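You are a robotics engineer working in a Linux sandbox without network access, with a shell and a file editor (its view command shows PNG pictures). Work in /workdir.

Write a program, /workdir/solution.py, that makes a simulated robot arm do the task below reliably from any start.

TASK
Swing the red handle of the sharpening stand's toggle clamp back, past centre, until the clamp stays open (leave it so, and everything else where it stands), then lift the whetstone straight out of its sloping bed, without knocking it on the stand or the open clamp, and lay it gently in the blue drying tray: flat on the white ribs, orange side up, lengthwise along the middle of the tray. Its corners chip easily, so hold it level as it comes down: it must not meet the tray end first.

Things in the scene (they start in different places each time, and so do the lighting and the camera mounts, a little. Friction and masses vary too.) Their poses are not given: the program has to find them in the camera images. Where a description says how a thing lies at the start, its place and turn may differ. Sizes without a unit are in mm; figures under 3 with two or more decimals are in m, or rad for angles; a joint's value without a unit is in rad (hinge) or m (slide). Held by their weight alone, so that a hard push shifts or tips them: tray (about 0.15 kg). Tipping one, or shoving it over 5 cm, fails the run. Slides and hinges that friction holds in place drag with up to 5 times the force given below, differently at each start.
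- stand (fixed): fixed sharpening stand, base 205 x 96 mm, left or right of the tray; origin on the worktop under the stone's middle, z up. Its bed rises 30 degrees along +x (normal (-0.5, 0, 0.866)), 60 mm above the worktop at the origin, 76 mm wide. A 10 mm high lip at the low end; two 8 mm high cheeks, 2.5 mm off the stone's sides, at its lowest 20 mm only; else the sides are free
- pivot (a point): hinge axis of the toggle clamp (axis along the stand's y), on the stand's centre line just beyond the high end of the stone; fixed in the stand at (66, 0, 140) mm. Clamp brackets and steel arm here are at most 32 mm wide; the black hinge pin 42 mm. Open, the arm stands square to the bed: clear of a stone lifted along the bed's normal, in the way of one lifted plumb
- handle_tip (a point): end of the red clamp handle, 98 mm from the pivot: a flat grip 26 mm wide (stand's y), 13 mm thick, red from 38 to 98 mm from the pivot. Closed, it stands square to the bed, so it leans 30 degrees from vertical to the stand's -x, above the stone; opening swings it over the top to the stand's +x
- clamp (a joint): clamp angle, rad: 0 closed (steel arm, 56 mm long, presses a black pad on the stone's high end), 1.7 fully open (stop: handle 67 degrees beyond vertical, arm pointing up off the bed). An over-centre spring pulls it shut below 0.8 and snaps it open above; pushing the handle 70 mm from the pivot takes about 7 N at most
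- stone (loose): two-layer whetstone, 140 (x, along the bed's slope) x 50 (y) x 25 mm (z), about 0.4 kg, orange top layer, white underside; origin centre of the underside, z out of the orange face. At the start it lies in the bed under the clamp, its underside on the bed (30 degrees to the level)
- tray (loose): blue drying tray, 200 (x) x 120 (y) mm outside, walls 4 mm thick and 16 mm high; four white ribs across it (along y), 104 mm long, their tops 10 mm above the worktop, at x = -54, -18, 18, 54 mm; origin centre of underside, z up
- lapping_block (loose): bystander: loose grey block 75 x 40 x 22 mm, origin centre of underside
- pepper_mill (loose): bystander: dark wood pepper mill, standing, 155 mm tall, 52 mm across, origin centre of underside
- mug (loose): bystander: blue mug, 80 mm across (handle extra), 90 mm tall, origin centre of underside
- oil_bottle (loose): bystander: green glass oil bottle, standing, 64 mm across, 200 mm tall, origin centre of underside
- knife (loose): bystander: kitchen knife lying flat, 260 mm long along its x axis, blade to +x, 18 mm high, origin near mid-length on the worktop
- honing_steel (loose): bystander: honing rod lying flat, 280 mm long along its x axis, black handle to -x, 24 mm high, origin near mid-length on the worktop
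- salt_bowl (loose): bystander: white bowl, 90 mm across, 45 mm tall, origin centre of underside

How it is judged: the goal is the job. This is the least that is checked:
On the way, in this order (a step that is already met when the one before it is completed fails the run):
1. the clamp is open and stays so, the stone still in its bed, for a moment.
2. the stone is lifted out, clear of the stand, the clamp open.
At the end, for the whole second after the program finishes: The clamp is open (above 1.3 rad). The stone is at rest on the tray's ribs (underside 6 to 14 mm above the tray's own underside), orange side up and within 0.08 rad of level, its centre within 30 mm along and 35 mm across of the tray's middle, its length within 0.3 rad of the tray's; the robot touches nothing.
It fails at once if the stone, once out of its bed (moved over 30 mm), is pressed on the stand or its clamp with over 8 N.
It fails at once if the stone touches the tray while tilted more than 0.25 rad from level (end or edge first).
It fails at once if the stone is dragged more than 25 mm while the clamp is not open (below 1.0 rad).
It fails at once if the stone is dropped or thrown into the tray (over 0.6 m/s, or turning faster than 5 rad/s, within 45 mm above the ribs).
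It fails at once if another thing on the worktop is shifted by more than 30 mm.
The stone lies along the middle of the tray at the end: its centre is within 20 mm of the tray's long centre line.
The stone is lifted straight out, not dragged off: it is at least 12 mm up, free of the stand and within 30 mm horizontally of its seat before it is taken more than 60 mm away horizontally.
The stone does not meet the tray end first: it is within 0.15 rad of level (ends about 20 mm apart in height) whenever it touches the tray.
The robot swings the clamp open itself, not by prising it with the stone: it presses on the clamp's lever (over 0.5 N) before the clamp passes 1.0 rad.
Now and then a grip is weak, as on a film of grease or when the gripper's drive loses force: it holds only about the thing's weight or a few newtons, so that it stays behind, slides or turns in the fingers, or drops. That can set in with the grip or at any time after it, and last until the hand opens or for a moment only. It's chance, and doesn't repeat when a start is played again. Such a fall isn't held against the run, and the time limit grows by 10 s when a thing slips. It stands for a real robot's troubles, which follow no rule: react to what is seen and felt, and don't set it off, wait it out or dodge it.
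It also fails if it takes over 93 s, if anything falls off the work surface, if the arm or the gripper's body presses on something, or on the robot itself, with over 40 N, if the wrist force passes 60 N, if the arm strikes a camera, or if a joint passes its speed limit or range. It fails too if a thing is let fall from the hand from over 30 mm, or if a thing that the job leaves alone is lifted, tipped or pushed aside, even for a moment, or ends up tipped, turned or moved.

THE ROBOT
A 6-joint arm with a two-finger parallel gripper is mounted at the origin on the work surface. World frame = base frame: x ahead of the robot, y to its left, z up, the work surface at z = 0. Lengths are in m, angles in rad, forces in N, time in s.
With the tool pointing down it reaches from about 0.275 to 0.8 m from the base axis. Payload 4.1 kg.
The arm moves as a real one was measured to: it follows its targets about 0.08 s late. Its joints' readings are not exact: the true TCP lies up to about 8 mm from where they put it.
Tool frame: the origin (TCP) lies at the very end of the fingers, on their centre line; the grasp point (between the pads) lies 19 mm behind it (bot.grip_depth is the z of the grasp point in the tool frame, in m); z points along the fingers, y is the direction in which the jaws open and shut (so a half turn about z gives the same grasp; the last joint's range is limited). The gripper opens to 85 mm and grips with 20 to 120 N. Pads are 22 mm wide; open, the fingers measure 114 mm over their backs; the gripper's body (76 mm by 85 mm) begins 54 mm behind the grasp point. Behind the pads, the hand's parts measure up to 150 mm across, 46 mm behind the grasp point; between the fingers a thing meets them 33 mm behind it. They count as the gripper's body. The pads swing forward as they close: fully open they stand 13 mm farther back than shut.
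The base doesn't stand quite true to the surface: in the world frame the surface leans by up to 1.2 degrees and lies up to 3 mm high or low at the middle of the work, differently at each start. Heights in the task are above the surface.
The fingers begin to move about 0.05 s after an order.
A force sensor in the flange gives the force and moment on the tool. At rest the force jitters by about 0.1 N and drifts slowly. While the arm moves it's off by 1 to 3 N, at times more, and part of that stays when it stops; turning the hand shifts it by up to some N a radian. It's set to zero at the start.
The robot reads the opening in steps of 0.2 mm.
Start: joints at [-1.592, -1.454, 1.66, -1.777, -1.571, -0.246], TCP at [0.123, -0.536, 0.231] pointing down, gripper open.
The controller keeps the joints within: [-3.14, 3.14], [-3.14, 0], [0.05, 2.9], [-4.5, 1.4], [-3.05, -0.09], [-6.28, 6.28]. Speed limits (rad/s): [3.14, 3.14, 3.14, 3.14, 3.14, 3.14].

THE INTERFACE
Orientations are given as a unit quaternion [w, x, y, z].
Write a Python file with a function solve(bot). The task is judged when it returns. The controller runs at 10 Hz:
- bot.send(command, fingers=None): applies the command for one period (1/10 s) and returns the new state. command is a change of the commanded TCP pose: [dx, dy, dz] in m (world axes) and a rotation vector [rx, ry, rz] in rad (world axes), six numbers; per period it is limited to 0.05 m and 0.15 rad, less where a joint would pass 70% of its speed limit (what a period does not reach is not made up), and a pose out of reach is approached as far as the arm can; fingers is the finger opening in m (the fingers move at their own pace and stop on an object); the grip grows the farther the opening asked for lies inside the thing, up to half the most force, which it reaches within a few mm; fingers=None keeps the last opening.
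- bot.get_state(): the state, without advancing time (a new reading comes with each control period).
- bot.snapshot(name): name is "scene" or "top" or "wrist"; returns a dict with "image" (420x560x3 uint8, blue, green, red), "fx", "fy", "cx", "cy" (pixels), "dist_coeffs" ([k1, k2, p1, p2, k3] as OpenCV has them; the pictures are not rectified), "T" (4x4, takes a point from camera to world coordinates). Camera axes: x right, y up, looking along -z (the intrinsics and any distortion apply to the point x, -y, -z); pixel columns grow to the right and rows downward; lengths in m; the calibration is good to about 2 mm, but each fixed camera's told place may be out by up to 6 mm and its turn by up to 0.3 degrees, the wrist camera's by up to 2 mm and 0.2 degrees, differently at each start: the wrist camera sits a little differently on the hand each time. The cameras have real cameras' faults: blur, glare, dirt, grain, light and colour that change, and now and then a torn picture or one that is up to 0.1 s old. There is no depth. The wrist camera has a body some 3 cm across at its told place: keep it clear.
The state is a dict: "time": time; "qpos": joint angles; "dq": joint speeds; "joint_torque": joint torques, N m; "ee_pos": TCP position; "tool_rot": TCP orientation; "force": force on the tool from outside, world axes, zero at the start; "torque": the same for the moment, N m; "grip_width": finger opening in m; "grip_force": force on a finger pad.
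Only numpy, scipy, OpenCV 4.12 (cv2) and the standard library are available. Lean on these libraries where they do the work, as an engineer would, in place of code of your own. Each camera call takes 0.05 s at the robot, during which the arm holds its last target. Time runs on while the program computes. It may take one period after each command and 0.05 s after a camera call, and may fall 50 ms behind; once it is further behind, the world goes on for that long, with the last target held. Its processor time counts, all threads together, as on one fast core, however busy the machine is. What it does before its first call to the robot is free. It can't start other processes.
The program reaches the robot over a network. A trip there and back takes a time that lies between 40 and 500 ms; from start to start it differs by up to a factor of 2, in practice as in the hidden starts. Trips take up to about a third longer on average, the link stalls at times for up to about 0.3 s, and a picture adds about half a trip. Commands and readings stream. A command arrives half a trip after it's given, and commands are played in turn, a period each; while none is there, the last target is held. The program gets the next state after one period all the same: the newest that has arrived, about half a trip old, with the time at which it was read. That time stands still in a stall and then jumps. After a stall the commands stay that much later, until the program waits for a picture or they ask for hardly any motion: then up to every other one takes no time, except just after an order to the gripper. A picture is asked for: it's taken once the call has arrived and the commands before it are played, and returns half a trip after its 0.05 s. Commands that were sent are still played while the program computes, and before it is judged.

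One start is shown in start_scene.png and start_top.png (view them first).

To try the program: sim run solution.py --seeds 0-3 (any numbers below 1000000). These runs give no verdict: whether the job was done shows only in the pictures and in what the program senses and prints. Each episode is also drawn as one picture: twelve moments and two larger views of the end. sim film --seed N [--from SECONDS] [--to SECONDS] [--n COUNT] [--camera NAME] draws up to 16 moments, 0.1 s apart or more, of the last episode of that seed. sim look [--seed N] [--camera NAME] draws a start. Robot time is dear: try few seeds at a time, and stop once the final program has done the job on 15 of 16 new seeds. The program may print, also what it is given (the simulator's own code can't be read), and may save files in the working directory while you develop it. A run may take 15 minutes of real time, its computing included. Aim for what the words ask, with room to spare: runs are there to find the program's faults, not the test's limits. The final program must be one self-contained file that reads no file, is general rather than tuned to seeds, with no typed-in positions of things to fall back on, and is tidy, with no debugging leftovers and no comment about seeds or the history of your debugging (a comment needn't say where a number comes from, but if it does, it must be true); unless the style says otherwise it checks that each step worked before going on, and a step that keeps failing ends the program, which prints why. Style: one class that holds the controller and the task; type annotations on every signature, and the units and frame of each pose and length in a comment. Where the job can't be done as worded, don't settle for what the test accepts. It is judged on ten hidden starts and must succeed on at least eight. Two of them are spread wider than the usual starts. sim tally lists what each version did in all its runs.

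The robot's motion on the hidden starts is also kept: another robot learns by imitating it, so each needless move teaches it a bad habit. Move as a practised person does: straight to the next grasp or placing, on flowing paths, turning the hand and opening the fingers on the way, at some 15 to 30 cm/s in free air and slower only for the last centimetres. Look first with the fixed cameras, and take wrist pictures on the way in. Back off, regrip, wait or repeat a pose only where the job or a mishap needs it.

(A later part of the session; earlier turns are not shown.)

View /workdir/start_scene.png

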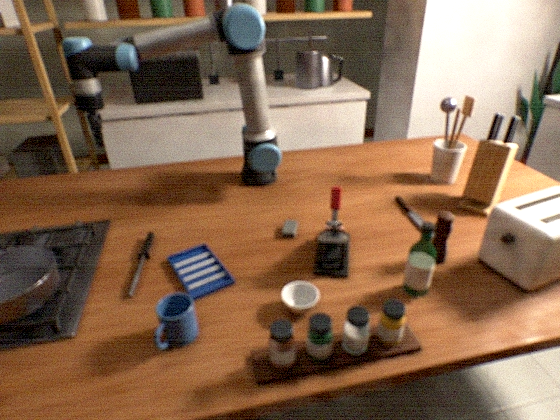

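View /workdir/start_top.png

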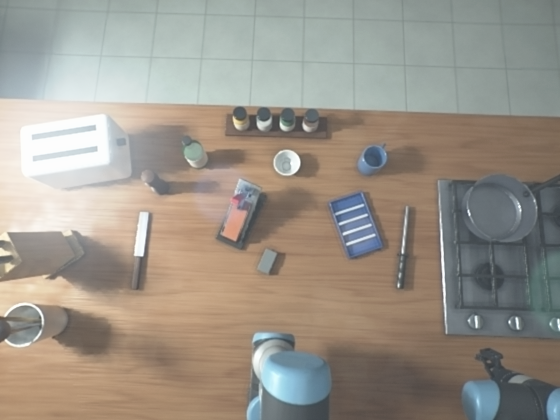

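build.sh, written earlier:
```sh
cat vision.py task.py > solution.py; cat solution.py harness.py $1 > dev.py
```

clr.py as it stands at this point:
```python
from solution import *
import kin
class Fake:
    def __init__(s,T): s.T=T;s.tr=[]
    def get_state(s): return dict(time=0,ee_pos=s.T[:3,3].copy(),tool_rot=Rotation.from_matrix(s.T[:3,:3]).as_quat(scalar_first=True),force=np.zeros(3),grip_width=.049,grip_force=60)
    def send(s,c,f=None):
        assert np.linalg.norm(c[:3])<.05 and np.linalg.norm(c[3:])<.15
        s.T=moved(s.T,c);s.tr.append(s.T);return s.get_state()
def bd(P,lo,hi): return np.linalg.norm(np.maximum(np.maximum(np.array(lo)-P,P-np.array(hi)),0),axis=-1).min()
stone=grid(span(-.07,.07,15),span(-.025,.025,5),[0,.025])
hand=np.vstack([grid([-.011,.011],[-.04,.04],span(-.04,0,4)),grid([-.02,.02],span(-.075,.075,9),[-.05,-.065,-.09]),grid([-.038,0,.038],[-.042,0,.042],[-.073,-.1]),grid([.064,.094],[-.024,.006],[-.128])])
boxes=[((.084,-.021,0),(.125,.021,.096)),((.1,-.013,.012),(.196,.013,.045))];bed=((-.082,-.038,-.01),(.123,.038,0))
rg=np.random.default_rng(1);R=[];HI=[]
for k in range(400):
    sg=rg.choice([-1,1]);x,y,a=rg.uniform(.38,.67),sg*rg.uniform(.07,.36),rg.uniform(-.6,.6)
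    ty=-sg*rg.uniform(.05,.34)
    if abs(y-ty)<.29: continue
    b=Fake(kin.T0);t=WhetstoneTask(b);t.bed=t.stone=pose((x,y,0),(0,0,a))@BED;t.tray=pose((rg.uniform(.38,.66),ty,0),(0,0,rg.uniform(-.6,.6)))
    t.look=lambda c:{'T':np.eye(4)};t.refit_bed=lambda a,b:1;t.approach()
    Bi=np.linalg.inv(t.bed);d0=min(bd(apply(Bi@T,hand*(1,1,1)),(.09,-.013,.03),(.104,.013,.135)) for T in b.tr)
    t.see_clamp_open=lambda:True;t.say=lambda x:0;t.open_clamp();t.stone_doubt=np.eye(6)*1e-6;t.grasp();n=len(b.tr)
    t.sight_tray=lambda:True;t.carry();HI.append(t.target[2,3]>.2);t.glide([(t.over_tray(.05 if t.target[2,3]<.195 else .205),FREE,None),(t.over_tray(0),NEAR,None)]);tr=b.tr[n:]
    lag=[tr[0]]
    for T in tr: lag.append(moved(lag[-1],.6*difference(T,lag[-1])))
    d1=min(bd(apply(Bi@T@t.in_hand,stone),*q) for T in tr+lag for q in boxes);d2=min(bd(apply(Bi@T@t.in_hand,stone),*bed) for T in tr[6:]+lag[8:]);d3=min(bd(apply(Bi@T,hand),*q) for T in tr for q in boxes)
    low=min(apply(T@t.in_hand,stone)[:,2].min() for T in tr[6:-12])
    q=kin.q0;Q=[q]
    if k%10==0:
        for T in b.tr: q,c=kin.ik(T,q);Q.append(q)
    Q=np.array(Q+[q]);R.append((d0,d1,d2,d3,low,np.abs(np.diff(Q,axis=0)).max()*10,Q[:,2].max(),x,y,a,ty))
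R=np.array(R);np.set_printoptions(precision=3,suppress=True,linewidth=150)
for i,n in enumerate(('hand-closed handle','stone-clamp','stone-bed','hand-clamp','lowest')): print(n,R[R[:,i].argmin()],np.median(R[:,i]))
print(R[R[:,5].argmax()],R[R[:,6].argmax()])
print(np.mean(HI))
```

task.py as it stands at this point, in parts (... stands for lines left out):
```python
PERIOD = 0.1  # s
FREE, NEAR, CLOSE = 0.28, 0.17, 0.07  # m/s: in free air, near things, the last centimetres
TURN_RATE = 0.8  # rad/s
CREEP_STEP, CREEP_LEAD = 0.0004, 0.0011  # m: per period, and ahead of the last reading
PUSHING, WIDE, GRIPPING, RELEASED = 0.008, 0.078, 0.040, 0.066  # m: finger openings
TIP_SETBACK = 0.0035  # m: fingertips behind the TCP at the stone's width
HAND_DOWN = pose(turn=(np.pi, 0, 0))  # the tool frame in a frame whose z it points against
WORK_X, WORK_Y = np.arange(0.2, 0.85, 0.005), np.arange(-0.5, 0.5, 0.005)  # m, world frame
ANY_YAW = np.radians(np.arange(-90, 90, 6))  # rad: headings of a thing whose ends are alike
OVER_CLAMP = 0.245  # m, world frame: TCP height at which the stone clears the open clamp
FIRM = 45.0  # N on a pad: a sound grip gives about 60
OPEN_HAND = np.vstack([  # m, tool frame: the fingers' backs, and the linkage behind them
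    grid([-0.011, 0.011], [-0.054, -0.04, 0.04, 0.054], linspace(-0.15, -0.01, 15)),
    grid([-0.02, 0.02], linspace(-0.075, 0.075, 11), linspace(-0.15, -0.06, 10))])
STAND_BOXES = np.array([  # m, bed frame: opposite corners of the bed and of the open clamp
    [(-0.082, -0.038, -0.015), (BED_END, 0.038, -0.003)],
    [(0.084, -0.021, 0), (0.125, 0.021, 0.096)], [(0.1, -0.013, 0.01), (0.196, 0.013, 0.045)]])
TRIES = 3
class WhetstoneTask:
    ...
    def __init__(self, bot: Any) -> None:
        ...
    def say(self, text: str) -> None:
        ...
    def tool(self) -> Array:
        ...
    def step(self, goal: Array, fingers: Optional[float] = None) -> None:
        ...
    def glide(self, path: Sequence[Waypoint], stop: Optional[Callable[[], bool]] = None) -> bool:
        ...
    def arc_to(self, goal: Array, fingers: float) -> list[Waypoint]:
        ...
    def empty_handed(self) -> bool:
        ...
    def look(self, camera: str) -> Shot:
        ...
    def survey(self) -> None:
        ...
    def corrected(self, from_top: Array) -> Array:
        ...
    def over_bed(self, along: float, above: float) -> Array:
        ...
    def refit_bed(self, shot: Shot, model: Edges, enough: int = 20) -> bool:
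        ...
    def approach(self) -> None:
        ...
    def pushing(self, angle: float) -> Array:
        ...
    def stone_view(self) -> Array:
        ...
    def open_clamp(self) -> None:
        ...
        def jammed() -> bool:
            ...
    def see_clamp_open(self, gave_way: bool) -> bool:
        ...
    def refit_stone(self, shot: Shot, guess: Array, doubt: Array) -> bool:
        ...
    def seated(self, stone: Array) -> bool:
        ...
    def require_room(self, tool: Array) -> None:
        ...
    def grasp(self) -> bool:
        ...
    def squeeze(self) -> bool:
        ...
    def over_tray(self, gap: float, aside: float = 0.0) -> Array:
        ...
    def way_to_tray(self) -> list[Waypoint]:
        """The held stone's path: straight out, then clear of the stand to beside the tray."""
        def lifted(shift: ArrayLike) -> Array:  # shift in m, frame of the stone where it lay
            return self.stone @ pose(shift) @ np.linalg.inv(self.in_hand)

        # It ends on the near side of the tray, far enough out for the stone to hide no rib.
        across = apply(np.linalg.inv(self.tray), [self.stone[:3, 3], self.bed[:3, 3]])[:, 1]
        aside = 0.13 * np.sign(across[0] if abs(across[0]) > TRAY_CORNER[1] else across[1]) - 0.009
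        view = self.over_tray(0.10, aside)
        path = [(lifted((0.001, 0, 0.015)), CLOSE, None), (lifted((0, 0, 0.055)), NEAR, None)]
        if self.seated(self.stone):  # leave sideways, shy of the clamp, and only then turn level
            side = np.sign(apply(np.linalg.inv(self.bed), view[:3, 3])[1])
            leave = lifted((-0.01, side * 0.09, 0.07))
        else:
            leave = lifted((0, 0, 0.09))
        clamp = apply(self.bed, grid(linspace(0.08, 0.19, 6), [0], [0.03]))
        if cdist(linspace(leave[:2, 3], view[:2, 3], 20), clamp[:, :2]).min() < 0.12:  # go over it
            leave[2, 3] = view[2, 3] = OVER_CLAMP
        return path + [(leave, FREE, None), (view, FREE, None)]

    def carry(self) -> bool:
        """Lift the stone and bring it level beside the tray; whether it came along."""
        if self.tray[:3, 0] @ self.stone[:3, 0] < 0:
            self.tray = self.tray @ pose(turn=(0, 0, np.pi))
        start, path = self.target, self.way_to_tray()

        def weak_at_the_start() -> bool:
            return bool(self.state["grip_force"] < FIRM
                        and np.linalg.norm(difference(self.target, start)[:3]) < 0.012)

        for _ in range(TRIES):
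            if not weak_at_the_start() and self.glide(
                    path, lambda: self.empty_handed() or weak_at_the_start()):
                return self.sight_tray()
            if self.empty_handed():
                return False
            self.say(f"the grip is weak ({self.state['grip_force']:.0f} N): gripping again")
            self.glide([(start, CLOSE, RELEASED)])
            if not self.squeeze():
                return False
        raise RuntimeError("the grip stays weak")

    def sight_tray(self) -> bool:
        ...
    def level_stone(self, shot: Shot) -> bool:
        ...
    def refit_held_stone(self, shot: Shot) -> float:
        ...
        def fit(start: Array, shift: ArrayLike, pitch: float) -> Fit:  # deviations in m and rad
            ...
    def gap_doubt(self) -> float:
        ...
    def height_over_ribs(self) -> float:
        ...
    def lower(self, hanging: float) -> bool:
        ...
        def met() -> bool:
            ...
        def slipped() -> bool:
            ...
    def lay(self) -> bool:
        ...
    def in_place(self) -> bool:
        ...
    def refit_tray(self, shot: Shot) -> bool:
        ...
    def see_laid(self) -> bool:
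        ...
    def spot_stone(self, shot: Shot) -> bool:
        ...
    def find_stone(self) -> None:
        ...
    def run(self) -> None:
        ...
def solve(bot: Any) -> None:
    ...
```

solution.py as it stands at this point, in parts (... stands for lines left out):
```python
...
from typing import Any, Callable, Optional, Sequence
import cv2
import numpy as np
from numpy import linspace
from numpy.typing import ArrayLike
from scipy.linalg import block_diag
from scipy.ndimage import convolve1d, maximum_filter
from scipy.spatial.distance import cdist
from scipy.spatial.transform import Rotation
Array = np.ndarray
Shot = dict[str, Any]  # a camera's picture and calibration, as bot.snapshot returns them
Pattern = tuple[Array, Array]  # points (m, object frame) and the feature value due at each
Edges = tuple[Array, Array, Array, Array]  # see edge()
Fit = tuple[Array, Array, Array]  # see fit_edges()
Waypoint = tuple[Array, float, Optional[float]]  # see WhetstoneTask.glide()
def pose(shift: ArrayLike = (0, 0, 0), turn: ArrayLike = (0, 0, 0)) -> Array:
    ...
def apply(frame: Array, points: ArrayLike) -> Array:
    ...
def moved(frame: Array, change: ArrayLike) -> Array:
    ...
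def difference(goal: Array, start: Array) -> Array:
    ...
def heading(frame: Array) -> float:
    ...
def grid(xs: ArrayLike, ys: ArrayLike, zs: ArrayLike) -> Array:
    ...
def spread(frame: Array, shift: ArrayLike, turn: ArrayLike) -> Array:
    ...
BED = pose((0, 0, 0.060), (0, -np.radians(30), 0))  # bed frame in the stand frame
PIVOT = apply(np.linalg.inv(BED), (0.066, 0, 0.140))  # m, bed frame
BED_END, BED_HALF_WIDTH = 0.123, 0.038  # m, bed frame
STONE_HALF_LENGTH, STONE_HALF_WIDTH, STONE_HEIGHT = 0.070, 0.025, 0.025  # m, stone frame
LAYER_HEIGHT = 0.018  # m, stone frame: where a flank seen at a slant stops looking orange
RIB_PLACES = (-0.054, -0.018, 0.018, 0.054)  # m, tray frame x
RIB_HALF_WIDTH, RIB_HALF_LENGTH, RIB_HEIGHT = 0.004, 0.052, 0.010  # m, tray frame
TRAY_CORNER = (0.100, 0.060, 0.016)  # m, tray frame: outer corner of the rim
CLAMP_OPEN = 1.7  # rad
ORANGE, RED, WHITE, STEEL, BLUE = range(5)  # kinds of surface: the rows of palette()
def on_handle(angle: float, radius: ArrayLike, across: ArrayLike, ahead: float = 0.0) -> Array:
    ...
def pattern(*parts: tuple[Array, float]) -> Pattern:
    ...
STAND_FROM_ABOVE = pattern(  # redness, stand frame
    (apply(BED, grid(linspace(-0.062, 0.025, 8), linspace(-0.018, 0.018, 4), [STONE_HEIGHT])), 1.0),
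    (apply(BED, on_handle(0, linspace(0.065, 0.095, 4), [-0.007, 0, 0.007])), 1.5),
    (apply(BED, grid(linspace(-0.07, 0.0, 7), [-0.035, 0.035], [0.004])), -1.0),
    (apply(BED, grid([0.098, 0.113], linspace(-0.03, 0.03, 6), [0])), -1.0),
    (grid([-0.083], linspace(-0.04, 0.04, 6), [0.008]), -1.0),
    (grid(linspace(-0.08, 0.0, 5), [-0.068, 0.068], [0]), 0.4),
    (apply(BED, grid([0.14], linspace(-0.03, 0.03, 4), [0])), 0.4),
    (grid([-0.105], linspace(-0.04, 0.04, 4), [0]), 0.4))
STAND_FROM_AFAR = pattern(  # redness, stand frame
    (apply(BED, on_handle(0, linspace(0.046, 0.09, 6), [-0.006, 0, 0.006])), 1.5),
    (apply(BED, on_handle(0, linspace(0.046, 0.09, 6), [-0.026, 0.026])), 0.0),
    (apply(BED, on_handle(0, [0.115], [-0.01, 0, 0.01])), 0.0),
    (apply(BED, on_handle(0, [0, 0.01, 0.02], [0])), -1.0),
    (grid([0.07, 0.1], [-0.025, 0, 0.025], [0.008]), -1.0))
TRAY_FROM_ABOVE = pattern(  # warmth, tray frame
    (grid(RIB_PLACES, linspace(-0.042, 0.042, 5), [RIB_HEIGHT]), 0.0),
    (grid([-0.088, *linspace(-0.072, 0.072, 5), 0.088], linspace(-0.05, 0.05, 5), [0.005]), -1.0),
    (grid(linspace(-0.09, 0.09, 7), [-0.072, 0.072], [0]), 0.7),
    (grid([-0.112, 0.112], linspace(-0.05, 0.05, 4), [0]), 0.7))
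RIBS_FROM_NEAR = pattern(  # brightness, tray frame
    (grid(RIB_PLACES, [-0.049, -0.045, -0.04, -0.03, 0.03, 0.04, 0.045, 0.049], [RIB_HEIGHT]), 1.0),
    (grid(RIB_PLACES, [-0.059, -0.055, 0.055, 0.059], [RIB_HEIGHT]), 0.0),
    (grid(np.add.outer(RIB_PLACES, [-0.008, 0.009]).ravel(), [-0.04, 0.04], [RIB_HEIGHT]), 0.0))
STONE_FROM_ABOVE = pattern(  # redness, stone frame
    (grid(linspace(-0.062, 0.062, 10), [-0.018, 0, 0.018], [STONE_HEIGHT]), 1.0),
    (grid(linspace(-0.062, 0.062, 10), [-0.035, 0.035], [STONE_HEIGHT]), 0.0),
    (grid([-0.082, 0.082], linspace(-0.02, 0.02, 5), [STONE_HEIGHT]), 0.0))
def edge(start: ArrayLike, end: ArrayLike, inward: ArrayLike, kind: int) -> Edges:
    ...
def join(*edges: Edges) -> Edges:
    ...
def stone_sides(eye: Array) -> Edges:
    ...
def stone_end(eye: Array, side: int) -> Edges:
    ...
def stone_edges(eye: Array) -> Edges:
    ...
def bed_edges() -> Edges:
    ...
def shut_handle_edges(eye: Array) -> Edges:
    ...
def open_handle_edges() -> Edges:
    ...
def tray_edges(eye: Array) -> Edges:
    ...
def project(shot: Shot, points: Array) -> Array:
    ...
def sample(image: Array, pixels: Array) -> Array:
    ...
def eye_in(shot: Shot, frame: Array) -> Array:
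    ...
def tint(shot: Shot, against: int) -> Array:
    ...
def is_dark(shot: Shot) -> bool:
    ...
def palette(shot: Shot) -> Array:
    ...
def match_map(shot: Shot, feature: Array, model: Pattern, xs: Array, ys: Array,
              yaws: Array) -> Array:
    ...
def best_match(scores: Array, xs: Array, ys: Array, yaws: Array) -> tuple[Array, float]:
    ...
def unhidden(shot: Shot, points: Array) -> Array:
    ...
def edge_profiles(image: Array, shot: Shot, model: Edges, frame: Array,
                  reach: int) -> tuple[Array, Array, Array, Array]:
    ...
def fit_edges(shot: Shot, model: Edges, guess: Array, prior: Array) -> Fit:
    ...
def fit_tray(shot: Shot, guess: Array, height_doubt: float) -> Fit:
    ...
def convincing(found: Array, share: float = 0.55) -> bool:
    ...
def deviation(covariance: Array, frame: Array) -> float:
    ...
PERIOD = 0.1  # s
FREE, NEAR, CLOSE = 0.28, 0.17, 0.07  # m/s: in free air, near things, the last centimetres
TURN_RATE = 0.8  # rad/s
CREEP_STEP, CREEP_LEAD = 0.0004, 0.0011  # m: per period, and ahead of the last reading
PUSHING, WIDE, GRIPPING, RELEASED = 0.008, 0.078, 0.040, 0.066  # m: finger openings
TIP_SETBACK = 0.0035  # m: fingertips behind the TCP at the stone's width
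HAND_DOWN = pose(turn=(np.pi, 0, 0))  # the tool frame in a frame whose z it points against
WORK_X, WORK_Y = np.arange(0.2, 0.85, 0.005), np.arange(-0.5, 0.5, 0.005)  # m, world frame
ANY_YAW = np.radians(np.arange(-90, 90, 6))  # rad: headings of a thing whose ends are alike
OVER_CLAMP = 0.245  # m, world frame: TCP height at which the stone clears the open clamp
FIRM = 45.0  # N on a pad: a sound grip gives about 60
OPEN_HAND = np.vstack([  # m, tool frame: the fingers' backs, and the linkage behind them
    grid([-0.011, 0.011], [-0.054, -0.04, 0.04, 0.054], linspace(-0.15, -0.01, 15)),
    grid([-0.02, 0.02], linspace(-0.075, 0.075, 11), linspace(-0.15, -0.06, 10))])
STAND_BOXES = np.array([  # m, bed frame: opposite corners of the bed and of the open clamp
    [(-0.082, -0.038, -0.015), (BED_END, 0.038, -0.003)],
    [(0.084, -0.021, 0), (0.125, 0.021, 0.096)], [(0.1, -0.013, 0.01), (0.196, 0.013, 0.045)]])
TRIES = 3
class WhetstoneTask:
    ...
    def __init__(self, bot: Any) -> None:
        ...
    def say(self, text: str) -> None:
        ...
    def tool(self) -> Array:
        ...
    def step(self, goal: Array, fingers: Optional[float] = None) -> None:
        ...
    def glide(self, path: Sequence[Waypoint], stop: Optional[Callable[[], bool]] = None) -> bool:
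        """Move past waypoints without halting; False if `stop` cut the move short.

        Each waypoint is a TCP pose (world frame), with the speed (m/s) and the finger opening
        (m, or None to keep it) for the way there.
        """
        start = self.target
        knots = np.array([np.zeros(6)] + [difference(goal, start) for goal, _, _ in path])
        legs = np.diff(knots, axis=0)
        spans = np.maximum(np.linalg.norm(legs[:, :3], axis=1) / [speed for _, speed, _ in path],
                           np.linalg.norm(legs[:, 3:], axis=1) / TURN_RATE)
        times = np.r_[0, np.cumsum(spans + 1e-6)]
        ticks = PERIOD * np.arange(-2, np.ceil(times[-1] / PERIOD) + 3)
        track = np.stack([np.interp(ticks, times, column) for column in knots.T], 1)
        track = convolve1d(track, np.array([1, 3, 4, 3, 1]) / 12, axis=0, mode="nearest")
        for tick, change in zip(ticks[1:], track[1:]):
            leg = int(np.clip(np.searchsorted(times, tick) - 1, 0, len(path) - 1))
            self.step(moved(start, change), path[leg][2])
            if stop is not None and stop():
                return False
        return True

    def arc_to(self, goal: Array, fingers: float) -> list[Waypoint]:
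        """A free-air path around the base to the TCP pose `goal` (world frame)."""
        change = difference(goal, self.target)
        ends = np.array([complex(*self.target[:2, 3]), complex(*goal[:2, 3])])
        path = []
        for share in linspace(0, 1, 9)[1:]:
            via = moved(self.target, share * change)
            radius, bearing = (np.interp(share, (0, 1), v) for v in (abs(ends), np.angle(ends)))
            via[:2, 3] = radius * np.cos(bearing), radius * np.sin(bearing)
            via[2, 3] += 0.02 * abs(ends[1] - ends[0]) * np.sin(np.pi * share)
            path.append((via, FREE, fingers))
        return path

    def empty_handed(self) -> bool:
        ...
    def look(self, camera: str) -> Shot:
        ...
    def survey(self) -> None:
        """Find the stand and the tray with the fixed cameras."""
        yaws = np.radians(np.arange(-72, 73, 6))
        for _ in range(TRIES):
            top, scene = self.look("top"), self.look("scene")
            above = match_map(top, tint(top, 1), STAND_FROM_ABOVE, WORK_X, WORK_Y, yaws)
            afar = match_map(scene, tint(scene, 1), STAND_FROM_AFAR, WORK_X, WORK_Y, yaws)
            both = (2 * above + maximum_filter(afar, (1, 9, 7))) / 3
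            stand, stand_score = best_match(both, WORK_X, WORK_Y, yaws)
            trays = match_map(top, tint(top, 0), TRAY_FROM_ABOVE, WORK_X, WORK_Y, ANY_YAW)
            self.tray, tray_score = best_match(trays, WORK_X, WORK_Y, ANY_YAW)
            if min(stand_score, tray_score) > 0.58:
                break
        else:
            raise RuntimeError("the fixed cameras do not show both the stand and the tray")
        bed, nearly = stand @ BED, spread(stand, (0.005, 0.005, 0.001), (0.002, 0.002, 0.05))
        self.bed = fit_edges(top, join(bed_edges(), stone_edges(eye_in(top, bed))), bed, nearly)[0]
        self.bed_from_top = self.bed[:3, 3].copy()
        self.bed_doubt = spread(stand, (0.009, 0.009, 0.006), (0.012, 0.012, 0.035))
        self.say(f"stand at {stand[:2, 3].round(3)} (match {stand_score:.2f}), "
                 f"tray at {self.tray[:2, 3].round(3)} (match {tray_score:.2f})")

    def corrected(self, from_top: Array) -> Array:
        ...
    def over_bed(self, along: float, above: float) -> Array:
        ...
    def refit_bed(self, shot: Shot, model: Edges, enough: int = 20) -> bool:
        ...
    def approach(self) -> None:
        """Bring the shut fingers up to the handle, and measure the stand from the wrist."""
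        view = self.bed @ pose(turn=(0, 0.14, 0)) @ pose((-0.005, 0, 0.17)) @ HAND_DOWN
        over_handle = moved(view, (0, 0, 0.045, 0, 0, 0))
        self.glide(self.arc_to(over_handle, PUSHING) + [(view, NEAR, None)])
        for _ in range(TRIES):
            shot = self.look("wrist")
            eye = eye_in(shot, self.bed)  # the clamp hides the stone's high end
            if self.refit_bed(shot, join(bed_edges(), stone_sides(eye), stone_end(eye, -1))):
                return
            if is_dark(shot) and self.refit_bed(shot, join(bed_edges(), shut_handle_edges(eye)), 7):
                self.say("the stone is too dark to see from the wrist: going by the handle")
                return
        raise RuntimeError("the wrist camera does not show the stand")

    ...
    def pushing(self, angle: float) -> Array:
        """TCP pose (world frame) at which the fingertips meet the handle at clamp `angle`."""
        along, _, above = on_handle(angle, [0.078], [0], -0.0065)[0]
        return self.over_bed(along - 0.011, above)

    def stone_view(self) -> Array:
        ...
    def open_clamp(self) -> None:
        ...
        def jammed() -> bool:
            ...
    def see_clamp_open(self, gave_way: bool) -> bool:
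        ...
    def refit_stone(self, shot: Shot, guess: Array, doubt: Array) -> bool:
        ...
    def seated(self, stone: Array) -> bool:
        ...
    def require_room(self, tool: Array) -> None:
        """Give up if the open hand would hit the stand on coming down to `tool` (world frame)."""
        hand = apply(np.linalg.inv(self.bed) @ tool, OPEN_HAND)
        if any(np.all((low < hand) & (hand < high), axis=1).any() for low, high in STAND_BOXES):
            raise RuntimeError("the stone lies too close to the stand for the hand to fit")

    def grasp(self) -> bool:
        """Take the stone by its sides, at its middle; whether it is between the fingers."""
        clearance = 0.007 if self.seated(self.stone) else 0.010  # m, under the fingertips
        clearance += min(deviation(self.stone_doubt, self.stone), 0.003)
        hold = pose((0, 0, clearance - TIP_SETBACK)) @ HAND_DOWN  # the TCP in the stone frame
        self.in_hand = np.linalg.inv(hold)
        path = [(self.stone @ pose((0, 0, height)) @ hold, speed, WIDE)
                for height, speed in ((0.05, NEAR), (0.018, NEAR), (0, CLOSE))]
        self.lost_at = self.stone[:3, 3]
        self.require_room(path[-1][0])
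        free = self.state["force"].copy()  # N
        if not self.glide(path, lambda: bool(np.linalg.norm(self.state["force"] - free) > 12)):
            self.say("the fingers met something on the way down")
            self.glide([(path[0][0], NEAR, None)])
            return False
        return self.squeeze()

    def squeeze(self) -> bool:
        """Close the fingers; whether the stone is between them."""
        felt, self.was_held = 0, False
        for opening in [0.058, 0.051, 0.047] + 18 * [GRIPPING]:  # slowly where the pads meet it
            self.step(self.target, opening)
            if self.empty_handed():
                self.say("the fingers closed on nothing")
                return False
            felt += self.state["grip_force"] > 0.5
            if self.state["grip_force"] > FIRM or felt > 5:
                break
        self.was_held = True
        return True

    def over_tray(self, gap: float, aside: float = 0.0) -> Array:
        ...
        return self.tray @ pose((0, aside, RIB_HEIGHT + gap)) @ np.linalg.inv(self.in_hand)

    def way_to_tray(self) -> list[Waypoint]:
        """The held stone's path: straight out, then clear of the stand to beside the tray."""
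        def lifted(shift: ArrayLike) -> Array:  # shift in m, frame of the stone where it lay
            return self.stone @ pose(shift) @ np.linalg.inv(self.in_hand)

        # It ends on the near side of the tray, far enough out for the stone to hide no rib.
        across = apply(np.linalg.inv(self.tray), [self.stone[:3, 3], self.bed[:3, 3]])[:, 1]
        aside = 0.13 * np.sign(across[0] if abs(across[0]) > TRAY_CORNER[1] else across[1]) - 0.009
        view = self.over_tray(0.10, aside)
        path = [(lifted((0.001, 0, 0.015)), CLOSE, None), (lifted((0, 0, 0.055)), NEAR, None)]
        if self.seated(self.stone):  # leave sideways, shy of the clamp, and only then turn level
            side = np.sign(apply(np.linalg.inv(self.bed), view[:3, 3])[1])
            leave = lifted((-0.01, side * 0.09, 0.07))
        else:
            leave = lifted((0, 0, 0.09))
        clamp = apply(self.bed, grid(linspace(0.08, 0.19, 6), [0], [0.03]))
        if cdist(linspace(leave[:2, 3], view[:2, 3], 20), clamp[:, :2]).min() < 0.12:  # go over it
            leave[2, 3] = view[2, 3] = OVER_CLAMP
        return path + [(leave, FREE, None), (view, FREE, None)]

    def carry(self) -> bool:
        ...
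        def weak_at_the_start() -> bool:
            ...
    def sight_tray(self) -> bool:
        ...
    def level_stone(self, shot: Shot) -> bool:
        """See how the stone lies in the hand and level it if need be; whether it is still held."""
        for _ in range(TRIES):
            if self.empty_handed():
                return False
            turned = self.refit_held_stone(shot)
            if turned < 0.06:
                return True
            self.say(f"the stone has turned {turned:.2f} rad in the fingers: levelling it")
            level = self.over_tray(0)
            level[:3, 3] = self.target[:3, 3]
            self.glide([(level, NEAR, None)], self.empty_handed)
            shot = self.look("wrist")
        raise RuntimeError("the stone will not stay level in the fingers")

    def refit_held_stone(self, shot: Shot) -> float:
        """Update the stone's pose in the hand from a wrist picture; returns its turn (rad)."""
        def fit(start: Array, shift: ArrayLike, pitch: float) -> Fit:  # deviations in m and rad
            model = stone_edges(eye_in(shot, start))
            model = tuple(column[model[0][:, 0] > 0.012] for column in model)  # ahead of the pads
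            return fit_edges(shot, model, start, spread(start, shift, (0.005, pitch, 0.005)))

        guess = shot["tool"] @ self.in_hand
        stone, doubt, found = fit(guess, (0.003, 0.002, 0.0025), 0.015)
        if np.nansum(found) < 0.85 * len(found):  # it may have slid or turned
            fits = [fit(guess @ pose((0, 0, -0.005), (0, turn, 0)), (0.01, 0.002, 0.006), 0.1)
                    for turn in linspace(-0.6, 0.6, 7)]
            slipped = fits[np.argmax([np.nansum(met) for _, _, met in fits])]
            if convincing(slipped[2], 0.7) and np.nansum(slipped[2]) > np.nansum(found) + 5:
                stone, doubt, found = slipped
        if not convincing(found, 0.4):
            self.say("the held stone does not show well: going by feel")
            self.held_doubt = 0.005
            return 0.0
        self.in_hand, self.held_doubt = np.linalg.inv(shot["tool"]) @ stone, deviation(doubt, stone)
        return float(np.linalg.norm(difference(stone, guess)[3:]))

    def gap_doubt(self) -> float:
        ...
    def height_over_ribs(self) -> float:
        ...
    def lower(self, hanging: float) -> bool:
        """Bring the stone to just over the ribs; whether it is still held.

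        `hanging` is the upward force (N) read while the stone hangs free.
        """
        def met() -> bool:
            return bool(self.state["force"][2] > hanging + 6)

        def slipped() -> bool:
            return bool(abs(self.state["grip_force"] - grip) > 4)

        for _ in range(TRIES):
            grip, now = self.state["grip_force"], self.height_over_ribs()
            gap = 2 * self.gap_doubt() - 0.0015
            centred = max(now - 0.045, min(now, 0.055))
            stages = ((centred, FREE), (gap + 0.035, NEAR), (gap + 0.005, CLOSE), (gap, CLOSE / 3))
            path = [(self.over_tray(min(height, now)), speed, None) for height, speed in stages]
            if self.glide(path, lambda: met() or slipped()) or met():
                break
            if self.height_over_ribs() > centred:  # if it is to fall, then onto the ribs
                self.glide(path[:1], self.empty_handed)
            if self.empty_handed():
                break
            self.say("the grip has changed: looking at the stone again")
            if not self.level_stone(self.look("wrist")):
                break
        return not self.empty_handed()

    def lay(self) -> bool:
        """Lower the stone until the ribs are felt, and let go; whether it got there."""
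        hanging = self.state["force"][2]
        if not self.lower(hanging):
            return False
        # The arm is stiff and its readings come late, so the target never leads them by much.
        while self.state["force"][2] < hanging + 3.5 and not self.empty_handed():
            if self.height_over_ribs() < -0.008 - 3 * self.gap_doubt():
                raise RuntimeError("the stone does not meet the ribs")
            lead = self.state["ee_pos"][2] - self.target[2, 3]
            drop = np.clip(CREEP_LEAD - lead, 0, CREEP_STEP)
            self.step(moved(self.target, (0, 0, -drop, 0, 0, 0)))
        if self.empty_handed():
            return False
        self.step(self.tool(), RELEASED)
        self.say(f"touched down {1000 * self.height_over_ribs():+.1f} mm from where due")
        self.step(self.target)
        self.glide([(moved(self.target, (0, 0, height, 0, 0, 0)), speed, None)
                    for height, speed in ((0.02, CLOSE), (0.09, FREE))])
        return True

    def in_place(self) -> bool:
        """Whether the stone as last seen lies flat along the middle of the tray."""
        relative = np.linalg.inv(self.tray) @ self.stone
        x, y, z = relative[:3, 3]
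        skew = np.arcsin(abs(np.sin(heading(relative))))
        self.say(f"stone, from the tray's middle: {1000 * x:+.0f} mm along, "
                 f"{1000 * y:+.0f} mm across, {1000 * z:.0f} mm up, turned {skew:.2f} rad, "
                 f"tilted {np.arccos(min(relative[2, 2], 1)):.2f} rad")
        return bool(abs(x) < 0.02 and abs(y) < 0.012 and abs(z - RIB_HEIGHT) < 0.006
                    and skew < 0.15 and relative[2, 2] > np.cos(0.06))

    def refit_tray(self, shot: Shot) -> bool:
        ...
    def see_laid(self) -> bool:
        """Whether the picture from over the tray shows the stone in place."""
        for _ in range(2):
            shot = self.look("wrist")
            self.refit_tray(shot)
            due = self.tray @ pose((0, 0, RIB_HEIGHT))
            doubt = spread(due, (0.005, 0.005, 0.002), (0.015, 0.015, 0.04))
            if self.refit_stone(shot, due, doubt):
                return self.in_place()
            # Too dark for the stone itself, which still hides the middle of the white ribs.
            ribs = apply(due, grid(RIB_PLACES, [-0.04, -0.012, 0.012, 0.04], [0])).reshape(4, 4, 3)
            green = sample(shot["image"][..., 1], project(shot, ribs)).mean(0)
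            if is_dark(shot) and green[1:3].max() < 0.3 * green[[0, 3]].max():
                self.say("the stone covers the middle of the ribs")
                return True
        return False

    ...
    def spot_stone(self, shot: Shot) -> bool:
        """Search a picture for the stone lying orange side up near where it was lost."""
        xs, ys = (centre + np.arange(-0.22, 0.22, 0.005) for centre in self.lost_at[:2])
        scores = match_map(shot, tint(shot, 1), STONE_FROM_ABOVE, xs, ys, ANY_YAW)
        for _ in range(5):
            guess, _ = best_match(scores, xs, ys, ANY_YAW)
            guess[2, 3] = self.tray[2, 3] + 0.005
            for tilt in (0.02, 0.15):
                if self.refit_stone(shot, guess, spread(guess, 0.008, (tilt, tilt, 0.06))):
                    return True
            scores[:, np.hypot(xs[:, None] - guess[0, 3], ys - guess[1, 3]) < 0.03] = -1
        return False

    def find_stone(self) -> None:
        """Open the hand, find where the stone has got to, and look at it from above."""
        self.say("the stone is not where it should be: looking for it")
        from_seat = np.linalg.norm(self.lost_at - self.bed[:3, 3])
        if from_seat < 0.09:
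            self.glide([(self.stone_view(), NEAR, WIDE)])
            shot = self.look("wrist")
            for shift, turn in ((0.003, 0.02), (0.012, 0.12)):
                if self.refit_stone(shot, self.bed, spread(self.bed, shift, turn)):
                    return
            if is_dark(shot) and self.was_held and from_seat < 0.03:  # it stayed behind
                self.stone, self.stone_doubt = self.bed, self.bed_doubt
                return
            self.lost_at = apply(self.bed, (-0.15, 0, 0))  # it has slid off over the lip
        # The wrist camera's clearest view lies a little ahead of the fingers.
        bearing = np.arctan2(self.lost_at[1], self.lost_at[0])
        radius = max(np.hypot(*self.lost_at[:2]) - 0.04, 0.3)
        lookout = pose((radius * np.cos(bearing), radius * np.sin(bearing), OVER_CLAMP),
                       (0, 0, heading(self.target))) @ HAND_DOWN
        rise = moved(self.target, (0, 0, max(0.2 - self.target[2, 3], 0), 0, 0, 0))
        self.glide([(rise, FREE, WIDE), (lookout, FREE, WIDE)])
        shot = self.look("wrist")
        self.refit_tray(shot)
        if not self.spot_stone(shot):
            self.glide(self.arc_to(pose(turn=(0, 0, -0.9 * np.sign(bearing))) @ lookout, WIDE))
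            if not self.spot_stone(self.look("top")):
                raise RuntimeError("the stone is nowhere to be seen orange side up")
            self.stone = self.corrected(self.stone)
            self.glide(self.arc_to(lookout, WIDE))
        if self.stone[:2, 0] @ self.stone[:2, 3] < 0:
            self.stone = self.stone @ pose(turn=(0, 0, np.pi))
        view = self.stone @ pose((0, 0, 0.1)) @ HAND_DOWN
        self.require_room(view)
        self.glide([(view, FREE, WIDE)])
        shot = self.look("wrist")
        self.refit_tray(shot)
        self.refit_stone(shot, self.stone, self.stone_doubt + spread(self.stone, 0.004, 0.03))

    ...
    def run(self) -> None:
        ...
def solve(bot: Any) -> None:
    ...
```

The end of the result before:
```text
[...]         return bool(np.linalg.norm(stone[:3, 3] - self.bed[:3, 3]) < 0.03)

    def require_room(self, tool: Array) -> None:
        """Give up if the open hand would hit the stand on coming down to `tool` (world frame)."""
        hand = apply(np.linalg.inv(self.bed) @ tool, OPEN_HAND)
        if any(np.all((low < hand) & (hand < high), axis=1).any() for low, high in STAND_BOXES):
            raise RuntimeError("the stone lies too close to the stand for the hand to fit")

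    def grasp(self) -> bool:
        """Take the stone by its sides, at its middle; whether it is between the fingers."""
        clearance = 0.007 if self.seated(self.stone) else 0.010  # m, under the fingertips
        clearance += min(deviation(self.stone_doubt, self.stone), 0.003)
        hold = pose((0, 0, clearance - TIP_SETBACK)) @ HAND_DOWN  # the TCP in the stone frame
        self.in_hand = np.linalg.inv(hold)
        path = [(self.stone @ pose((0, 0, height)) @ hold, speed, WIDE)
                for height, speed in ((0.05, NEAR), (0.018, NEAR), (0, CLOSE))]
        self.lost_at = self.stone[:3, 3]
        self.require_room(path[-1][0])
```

```bash
cd /workdir && sed -i 's/t.see_clamp_open=lambda:True/t.see_clamp_open=lambda **k:True/; s/span(/linspace(/g' clr.py && cat >> clr.py <<'E'
o=np.argsort(R[:,1])[:8];print(np.c_[R[o][:,[1,3,7,8,9,10]],np.array(HI)[o]])
E
python3 clr.py; python3 -m pyflakes solution.py 2>&1 | head
```

```text
hand-closed handle [ 0.031  0.013  0.054  0.037  0.071  0.     1.66   0.436  0.177 -0.581 -0.177] 0.07363303714042065
stone-clamp [ 0.033  0.     0.067  0.037  0.086  0.     1.66   0.402  0.212 -0.345 -0.088] 0.013395958859190094
stone-bed [ 0.047  0.013  0.052  0.037  0.071  0.     1.66   0.439  0.152 -0.223 -0.141] 0.05417174553643077
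hand-clamp [ 0.041  0.013  0.054  0.024  0.071  0.     1.66   0.385  0.187 -0.167 -0.145] 0.037082038631918696
lowest [ 0.074  0.013  0.054  0.037  0.071  0.     1.66   0.543 -0.352  0.205  0.162] 0.07082470153071824
[ 0.037  0.013  0.054  0.037  0.071  1.602  2.421  0.561  0.215 -0.556 -0.292] [ 0.058  0.013  0.054  0.037  0.071  0.88   2.613  0.392 -0.229 -0.567  0.188]
0.030959752321981424
[[ 0.     0.037  0.402  0.105 -0.53  -0.197  1.   ]
 [ 0.     0.037  0.392 -0.255  0.283  0.102  1.   ]
 [ 0.     0.037  0.411  0.144 -0.542 -0.223  1.   ]
 [ 0.     0.037  0.381  0.261 -0.402 -0.096  1.   ]
 [ 0.     0.037  0.421 -0.243  0.383  0.106  1.   ]
 [ 0.     0.037  0.44  -0.123  0.434  0.313  1.   ]
 [ 0.     0.037  0.409 -0.153  0.545  0.241  1.   ]
 [ 0.     0.037  0.503 -0.279  0.325  0.082  1.   ]]
```

```bash
cd /workdir && python3 - <<'E'
import re
s=open('task.py').read()
old=s[s.index("        clamp = apply(self.bed, grid(linspace(0.08, 0.19, 6)"):s.index("    def carry(self)")]
new='''        path.append((leave, FREE, None))
        clamp = apply(self.bed, grid(linspace(0.08, 0.19, 6), [0], [0.03]))
        if cdist(linspace(leave[:2, 3], view[:2, 3], 20), clamp[:, :2]).min() < 0.12:  # go over it
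            path.append((moved(leave, (0, 0, OVER_CLAMP - leave[2, 3], 0, 0, 0)), FREE, None))
            view[2, 3] = OVER_CLAMP
        return path + [(view, FREE, None)]

'''
open('task.py','w').write(s.replace(old,new))
E
sh build.sh; python3 clr.py
```

```text
hand-closed handle [ 0.031  0.013  0.054  0.037  0.071  0.     1.66   0.436  0.177 -0.581 -0.177] 0.07363303714042065
stone-clamp [ 0.074  0.013  0.054  0.037  0.071  0.     1.66   0.598 -0.179  0.45   0.271] 0.013395958859190094
stone-bed [ 0.047  0.013  0.052  0.037  0.071  0.     1.66   0.439  0.152 -0.223 -0.141] 0.05417174553643076
hand-clamp [ 0.041  0.013  0.054  0.024  0.071  0.     1.66   0.385  0.187 -0.167 -0.145] 0.037082038631918696
lowest [ 0.074  0.013  0.054  0.037  0.071  0.     1.66   0.543 -0.352  0.205  0.162] 0.07082470153071824
[ 0.037  0.013  0.054  0.037  0.071  1.602  2.421  0.561  0.215 -0.556 -0.292] [ 0.058  0.013  0.054  0.037  0.071  0.88   2.613  0.392 -0.229 -0.567  0.188]
0.030959752321981424
[[ 0.013  0.037  0.598 -0.179  0.45   0.271  0.   ]
 [ 0.013  0.037  0.608 -0.295 -0.233  0.289  0.   ]
 [ 0.013  0.034  0.489 -0.192  0.198  0.182  0.   ]
 [ 0.013  0.037  0.618 -0.268  0.345  0.106  0.   ]
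 [ 0.013  0.037  0.521  0.349 -0.427 -0.209  0.   ]
 [ 0.013  0.037  0.665 -0.19   0.592  0.227  0.   ]
 [ 0.013  0.037  0.619 -0.232 -0.476  0.331  0.   ]
 [ 0.013  0.037  0.645  0.285 -0.073 -0.071  0.   ]]
```

```bash
cd /workdir && python3 - <<'E'
s=open('task.py').read()
def r(a,b):
    global s
    assert s.count(a)==1,(a,s.count(a))
    s=s.replace(a,b)
r('''        view = self.bed @ pose(turn=(0, 0.14, 0))''','''        # TCP poses, world frame: short of the handle, tipped so that the camera sees the whole bed.
        view = self.bed @ pose(turn=(0, 0.14, 0))''')
r('''        along, _, above = on_handle(angle, [0.078], [0], -0.0065)[0]
''','''        along, _, above = on_handle(angle, [0.078], [0], -0.0065)[0]  # m, bed frame
''')
r('''        hand = apply(np.linalg.inv(self.bed) @ tool, OPEN_HAND)
''','''        hand = apply(np.linalg.inv(self.bed) @ tool, OPEN_HAND)  # m, bed frame
''')
r('''        path = [(self.stone @ pose((0, 0, height)) @ hold, speed, WIDE)
''','''        path = [(self.stone @ pose((0, 0, height)) @ hold, speed, WIDE)  # height: m, stone frame
''')
r('''        for opening in [0.058, 0.051, 0.047] + 18 * [GRIPPING]:  # slowly where the pads meet it''',
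'''        for opening in [0.058, 0.051, 0.047] + 18 * [GRIPPING]:  # m: slowly where the pads meet it''')
r('''far enough out for the stone to hide no rib.
''','''far enough out for the stone to hide no rib.
        # across and aside are y (m, tray frame); view and leave are TCP poses (world frame).
''')
r('''        clamp = apply(self.bed, grid(linspace(0.08, 0.19, 6), [0], [0.03]))
''','''        clamp = apply(self.bed, grid(linspace(0.08, 0.19, 6), [0], [0.03]))  # m, world frame
''')
r('''            level = self.over_tray(0)
''','''            level = self.over_tray(0)  # TCP pose, world frame
''')
r('''        guess = shot["tool"] @ self.in_hand
''','''        guess = shot["tool"] @ self.in_hand  # the stone's pose, world frame
''')
r('''            grip, now = self.state["grip_force"], self.height_over_ribs()
            gap = 2 * self.gap_doubt() - 0.0015
            centred = max(now - 0.045, min(now, 0.055))
''','''            grip, now = self.state["grip_force"], self.height_over_ribs()  # N; m over the ribs
            gap = 2 * self.gap_doubt() - 0.0015  # m over the ribs: where the creep begins
            centred = max(now - 0.045, min(now, 0.055))  # m over the ribs: above the tray's middle
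''')
r('''        hanging = self.state["force"][2]
''','''        hanging = self.state["force"][2]  # N, world z
''')
r('''            lead = self.state["ee_pos"][2] - self.target[2, 3]
''','''            lead = self.state["ee_pos"][2] - self.target[2, 3]  # m, world z
''')
r('''                    for height, speed in ((0.02, CLOSE), (0.09, FREE))])''','''                    for height, speed in ((0.02, CLOSE), (0.09, FREE))])  # m, world z''')
r('''        relative = np.linalg.inv(self.tray) @ self.stone
''','''        relative = np.linalg.inv(self.tray) @ self.stone  # the stone's pose (m), tray frame
''')
r('''            due = self.tray @ pose((0, 0, RIB_HEIGHT))
''','''            due = self.tray @ pose((0, 0, RIB_HEIGHT))  # the stone's pose, world frame
''')
r('''        xs, ys = (centre + np.arange(-0.22, 0.22, 0.005) for centre in self.lost_at[:2])
''','''        xs, ys = (at + np.arange(-0.22, 0.22, 0.005) for at in self.lost_at[:2])  # m, world frame
''')
r('''        from_seat = np.linalg.norm(self.lost_at - self.bed[:3, 3])
''','''        from_seat = np.linalg.norm(self.lost_at - self.bed[:3, 3])  # m
''')
r('''a little ahead of the fingers.
''','''a little ahead of the fingers.
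        # lookout, rise and view are TCP poses (world frame); radius is in m from the base axis.
''')
r('''        bed, nearly = stand @ BED,''','''        # Poses in the world frame, with covariances in m and rad.
        bed, nearly = stand @ BED,''')
r('''        start = self.target
        knots''','''        start = self.target  # world frame; knots and track are changes from it (m, rad)
        knots''')
r('''        ends = np.array([complex(*self.target[:2, 3]), complex(*goal[:2, 3])])
''','''        ends = np.array([complex(*self.target[:2, 3]), complex(*goal[:2, 3])])  # m, world x + iy
''')
open('task.py','w').write(s)
E
sh build.sh; awk 'length>100{print FILENAME": "FNR}' solution.py
python3 - <<'E'
import ast,re
s=open('/workdir/solution.py').read();t=ast.parse(s)
names=set()
for n in ast.walk(t):
    if isinstance(n,ast.FunctionDef):
        names.add(n.name)
        if n.returns is None or any(a.annotation is None and a.arg!='self' for a in n.args.args): print('unannotated',n.name)
    if isinstance(n,ast.alias): names.add(n.asname or n.name)
    if isinstance(n,ast.Name) and isinstance(n.ctx,ast.Store): names.add(n.id)
print([n for n in names if len(re.findall(r'\b'+re.escape(n)+r'\b',s))<2])
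E
sim run solution.py --seeds 300-303
```

```text
['solve', '__init__']
seed 300: ran (20.12 s, 0.62 s of it while the program computed)
  peaks (forces smoothed over 0.04 s; joint_speed as a share of its limit): {'wrist_N': 16.85, 'joint_speed': 0.32}
  printed:
      0.8 s  stand at [ 0.525 -0.17 ] (match 0.94), tray at [0.52 0.21] (match 0.95)
      7.7 s  the clamp is open
     16.9 s  touched down -3.6 mm from where due
     18.5 s  stone, from the tray's middle: -1 mm along, -1 mm across, 9 mm up, turned 0.00 rad, tilted 0.00 rad
     18.5 s  done
seed 301: ran (19.22 s, 0.81 s of it while the program computed)
  peaks (forces smoothed over 0.04 s; joint_speed as a share of its limit): {'wrist_N': 12.9, 'joint_speed': 0.41}
  printed:
      0.9 s  stand at [ 0.47  -0.275] (match 0.89), tray at [0.425 0.09 ] (match 0.95)
      8.1 s  the clamp is open
     16.0 s  touched down +0.8 mm from where due
     17.6 s  stone, from the tray's middle: -2 mm along, +1 mm across, 9 mm up, turned 0.00 rad, tilted 0.01 rad
     17.6 s  done
seed 302: ran (21.07 s, 0.67 s of it while the program computed)
  peaks (forces smoothed over 0.04 s; joint_speed as a share of its limit): {'wrist_N': 16.46, 'joint_speed': 0.4}
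  printed:
      0.9 s  stand at [ 0.435 -0.26 ] (match 0.88), tray at [0.48 0.18] (match 0.96)
      7.9 s  the clamp is open
     17.6 s  touched down -3.4 mm from where due
     19.5 s  stone, from the tray's middle: -0 mm along, +1 mm across, 10 mm up, turned 0.00 rad, tilted 0.00 rad
     19.5 s  done
seed 303: ran (17.9 s, 0.63 s of it while the program computed)
  peaks (forces smoothed over 0.04 s; joint_speed as a share of its limit): {'wrist_N': 15.32, 'joint_speed': 0.25}
  printed:
      0.7 s  stand at [ 0.51  -0.275] (match 0.91), tray at [0.465 0.15 ] (match 0.95)
      7.0 s  the clamp is open
     14.9 s  touched down -1.9 mm from where due
     16.4 s  stone, from the tray's middle: -1 mm along, +1 mm across, 10 mm up, turned 0.00 rad, tilted 0.00 rad
     16.4 s  done
seed 300 drawn, picture: /workdir/pics/film_67_300.png
seed 301 drawn, picture: /workdir/pics/film_67_301.png
seed 302 drawn, picture: /workdir/pics/film_67_302.png
seed 303 drawn, picture: /workdir/pics/film_67_303.png
4 run
```

View /workdir/pics/film_67_300.png

View /workdir/pics/film_67_302.png

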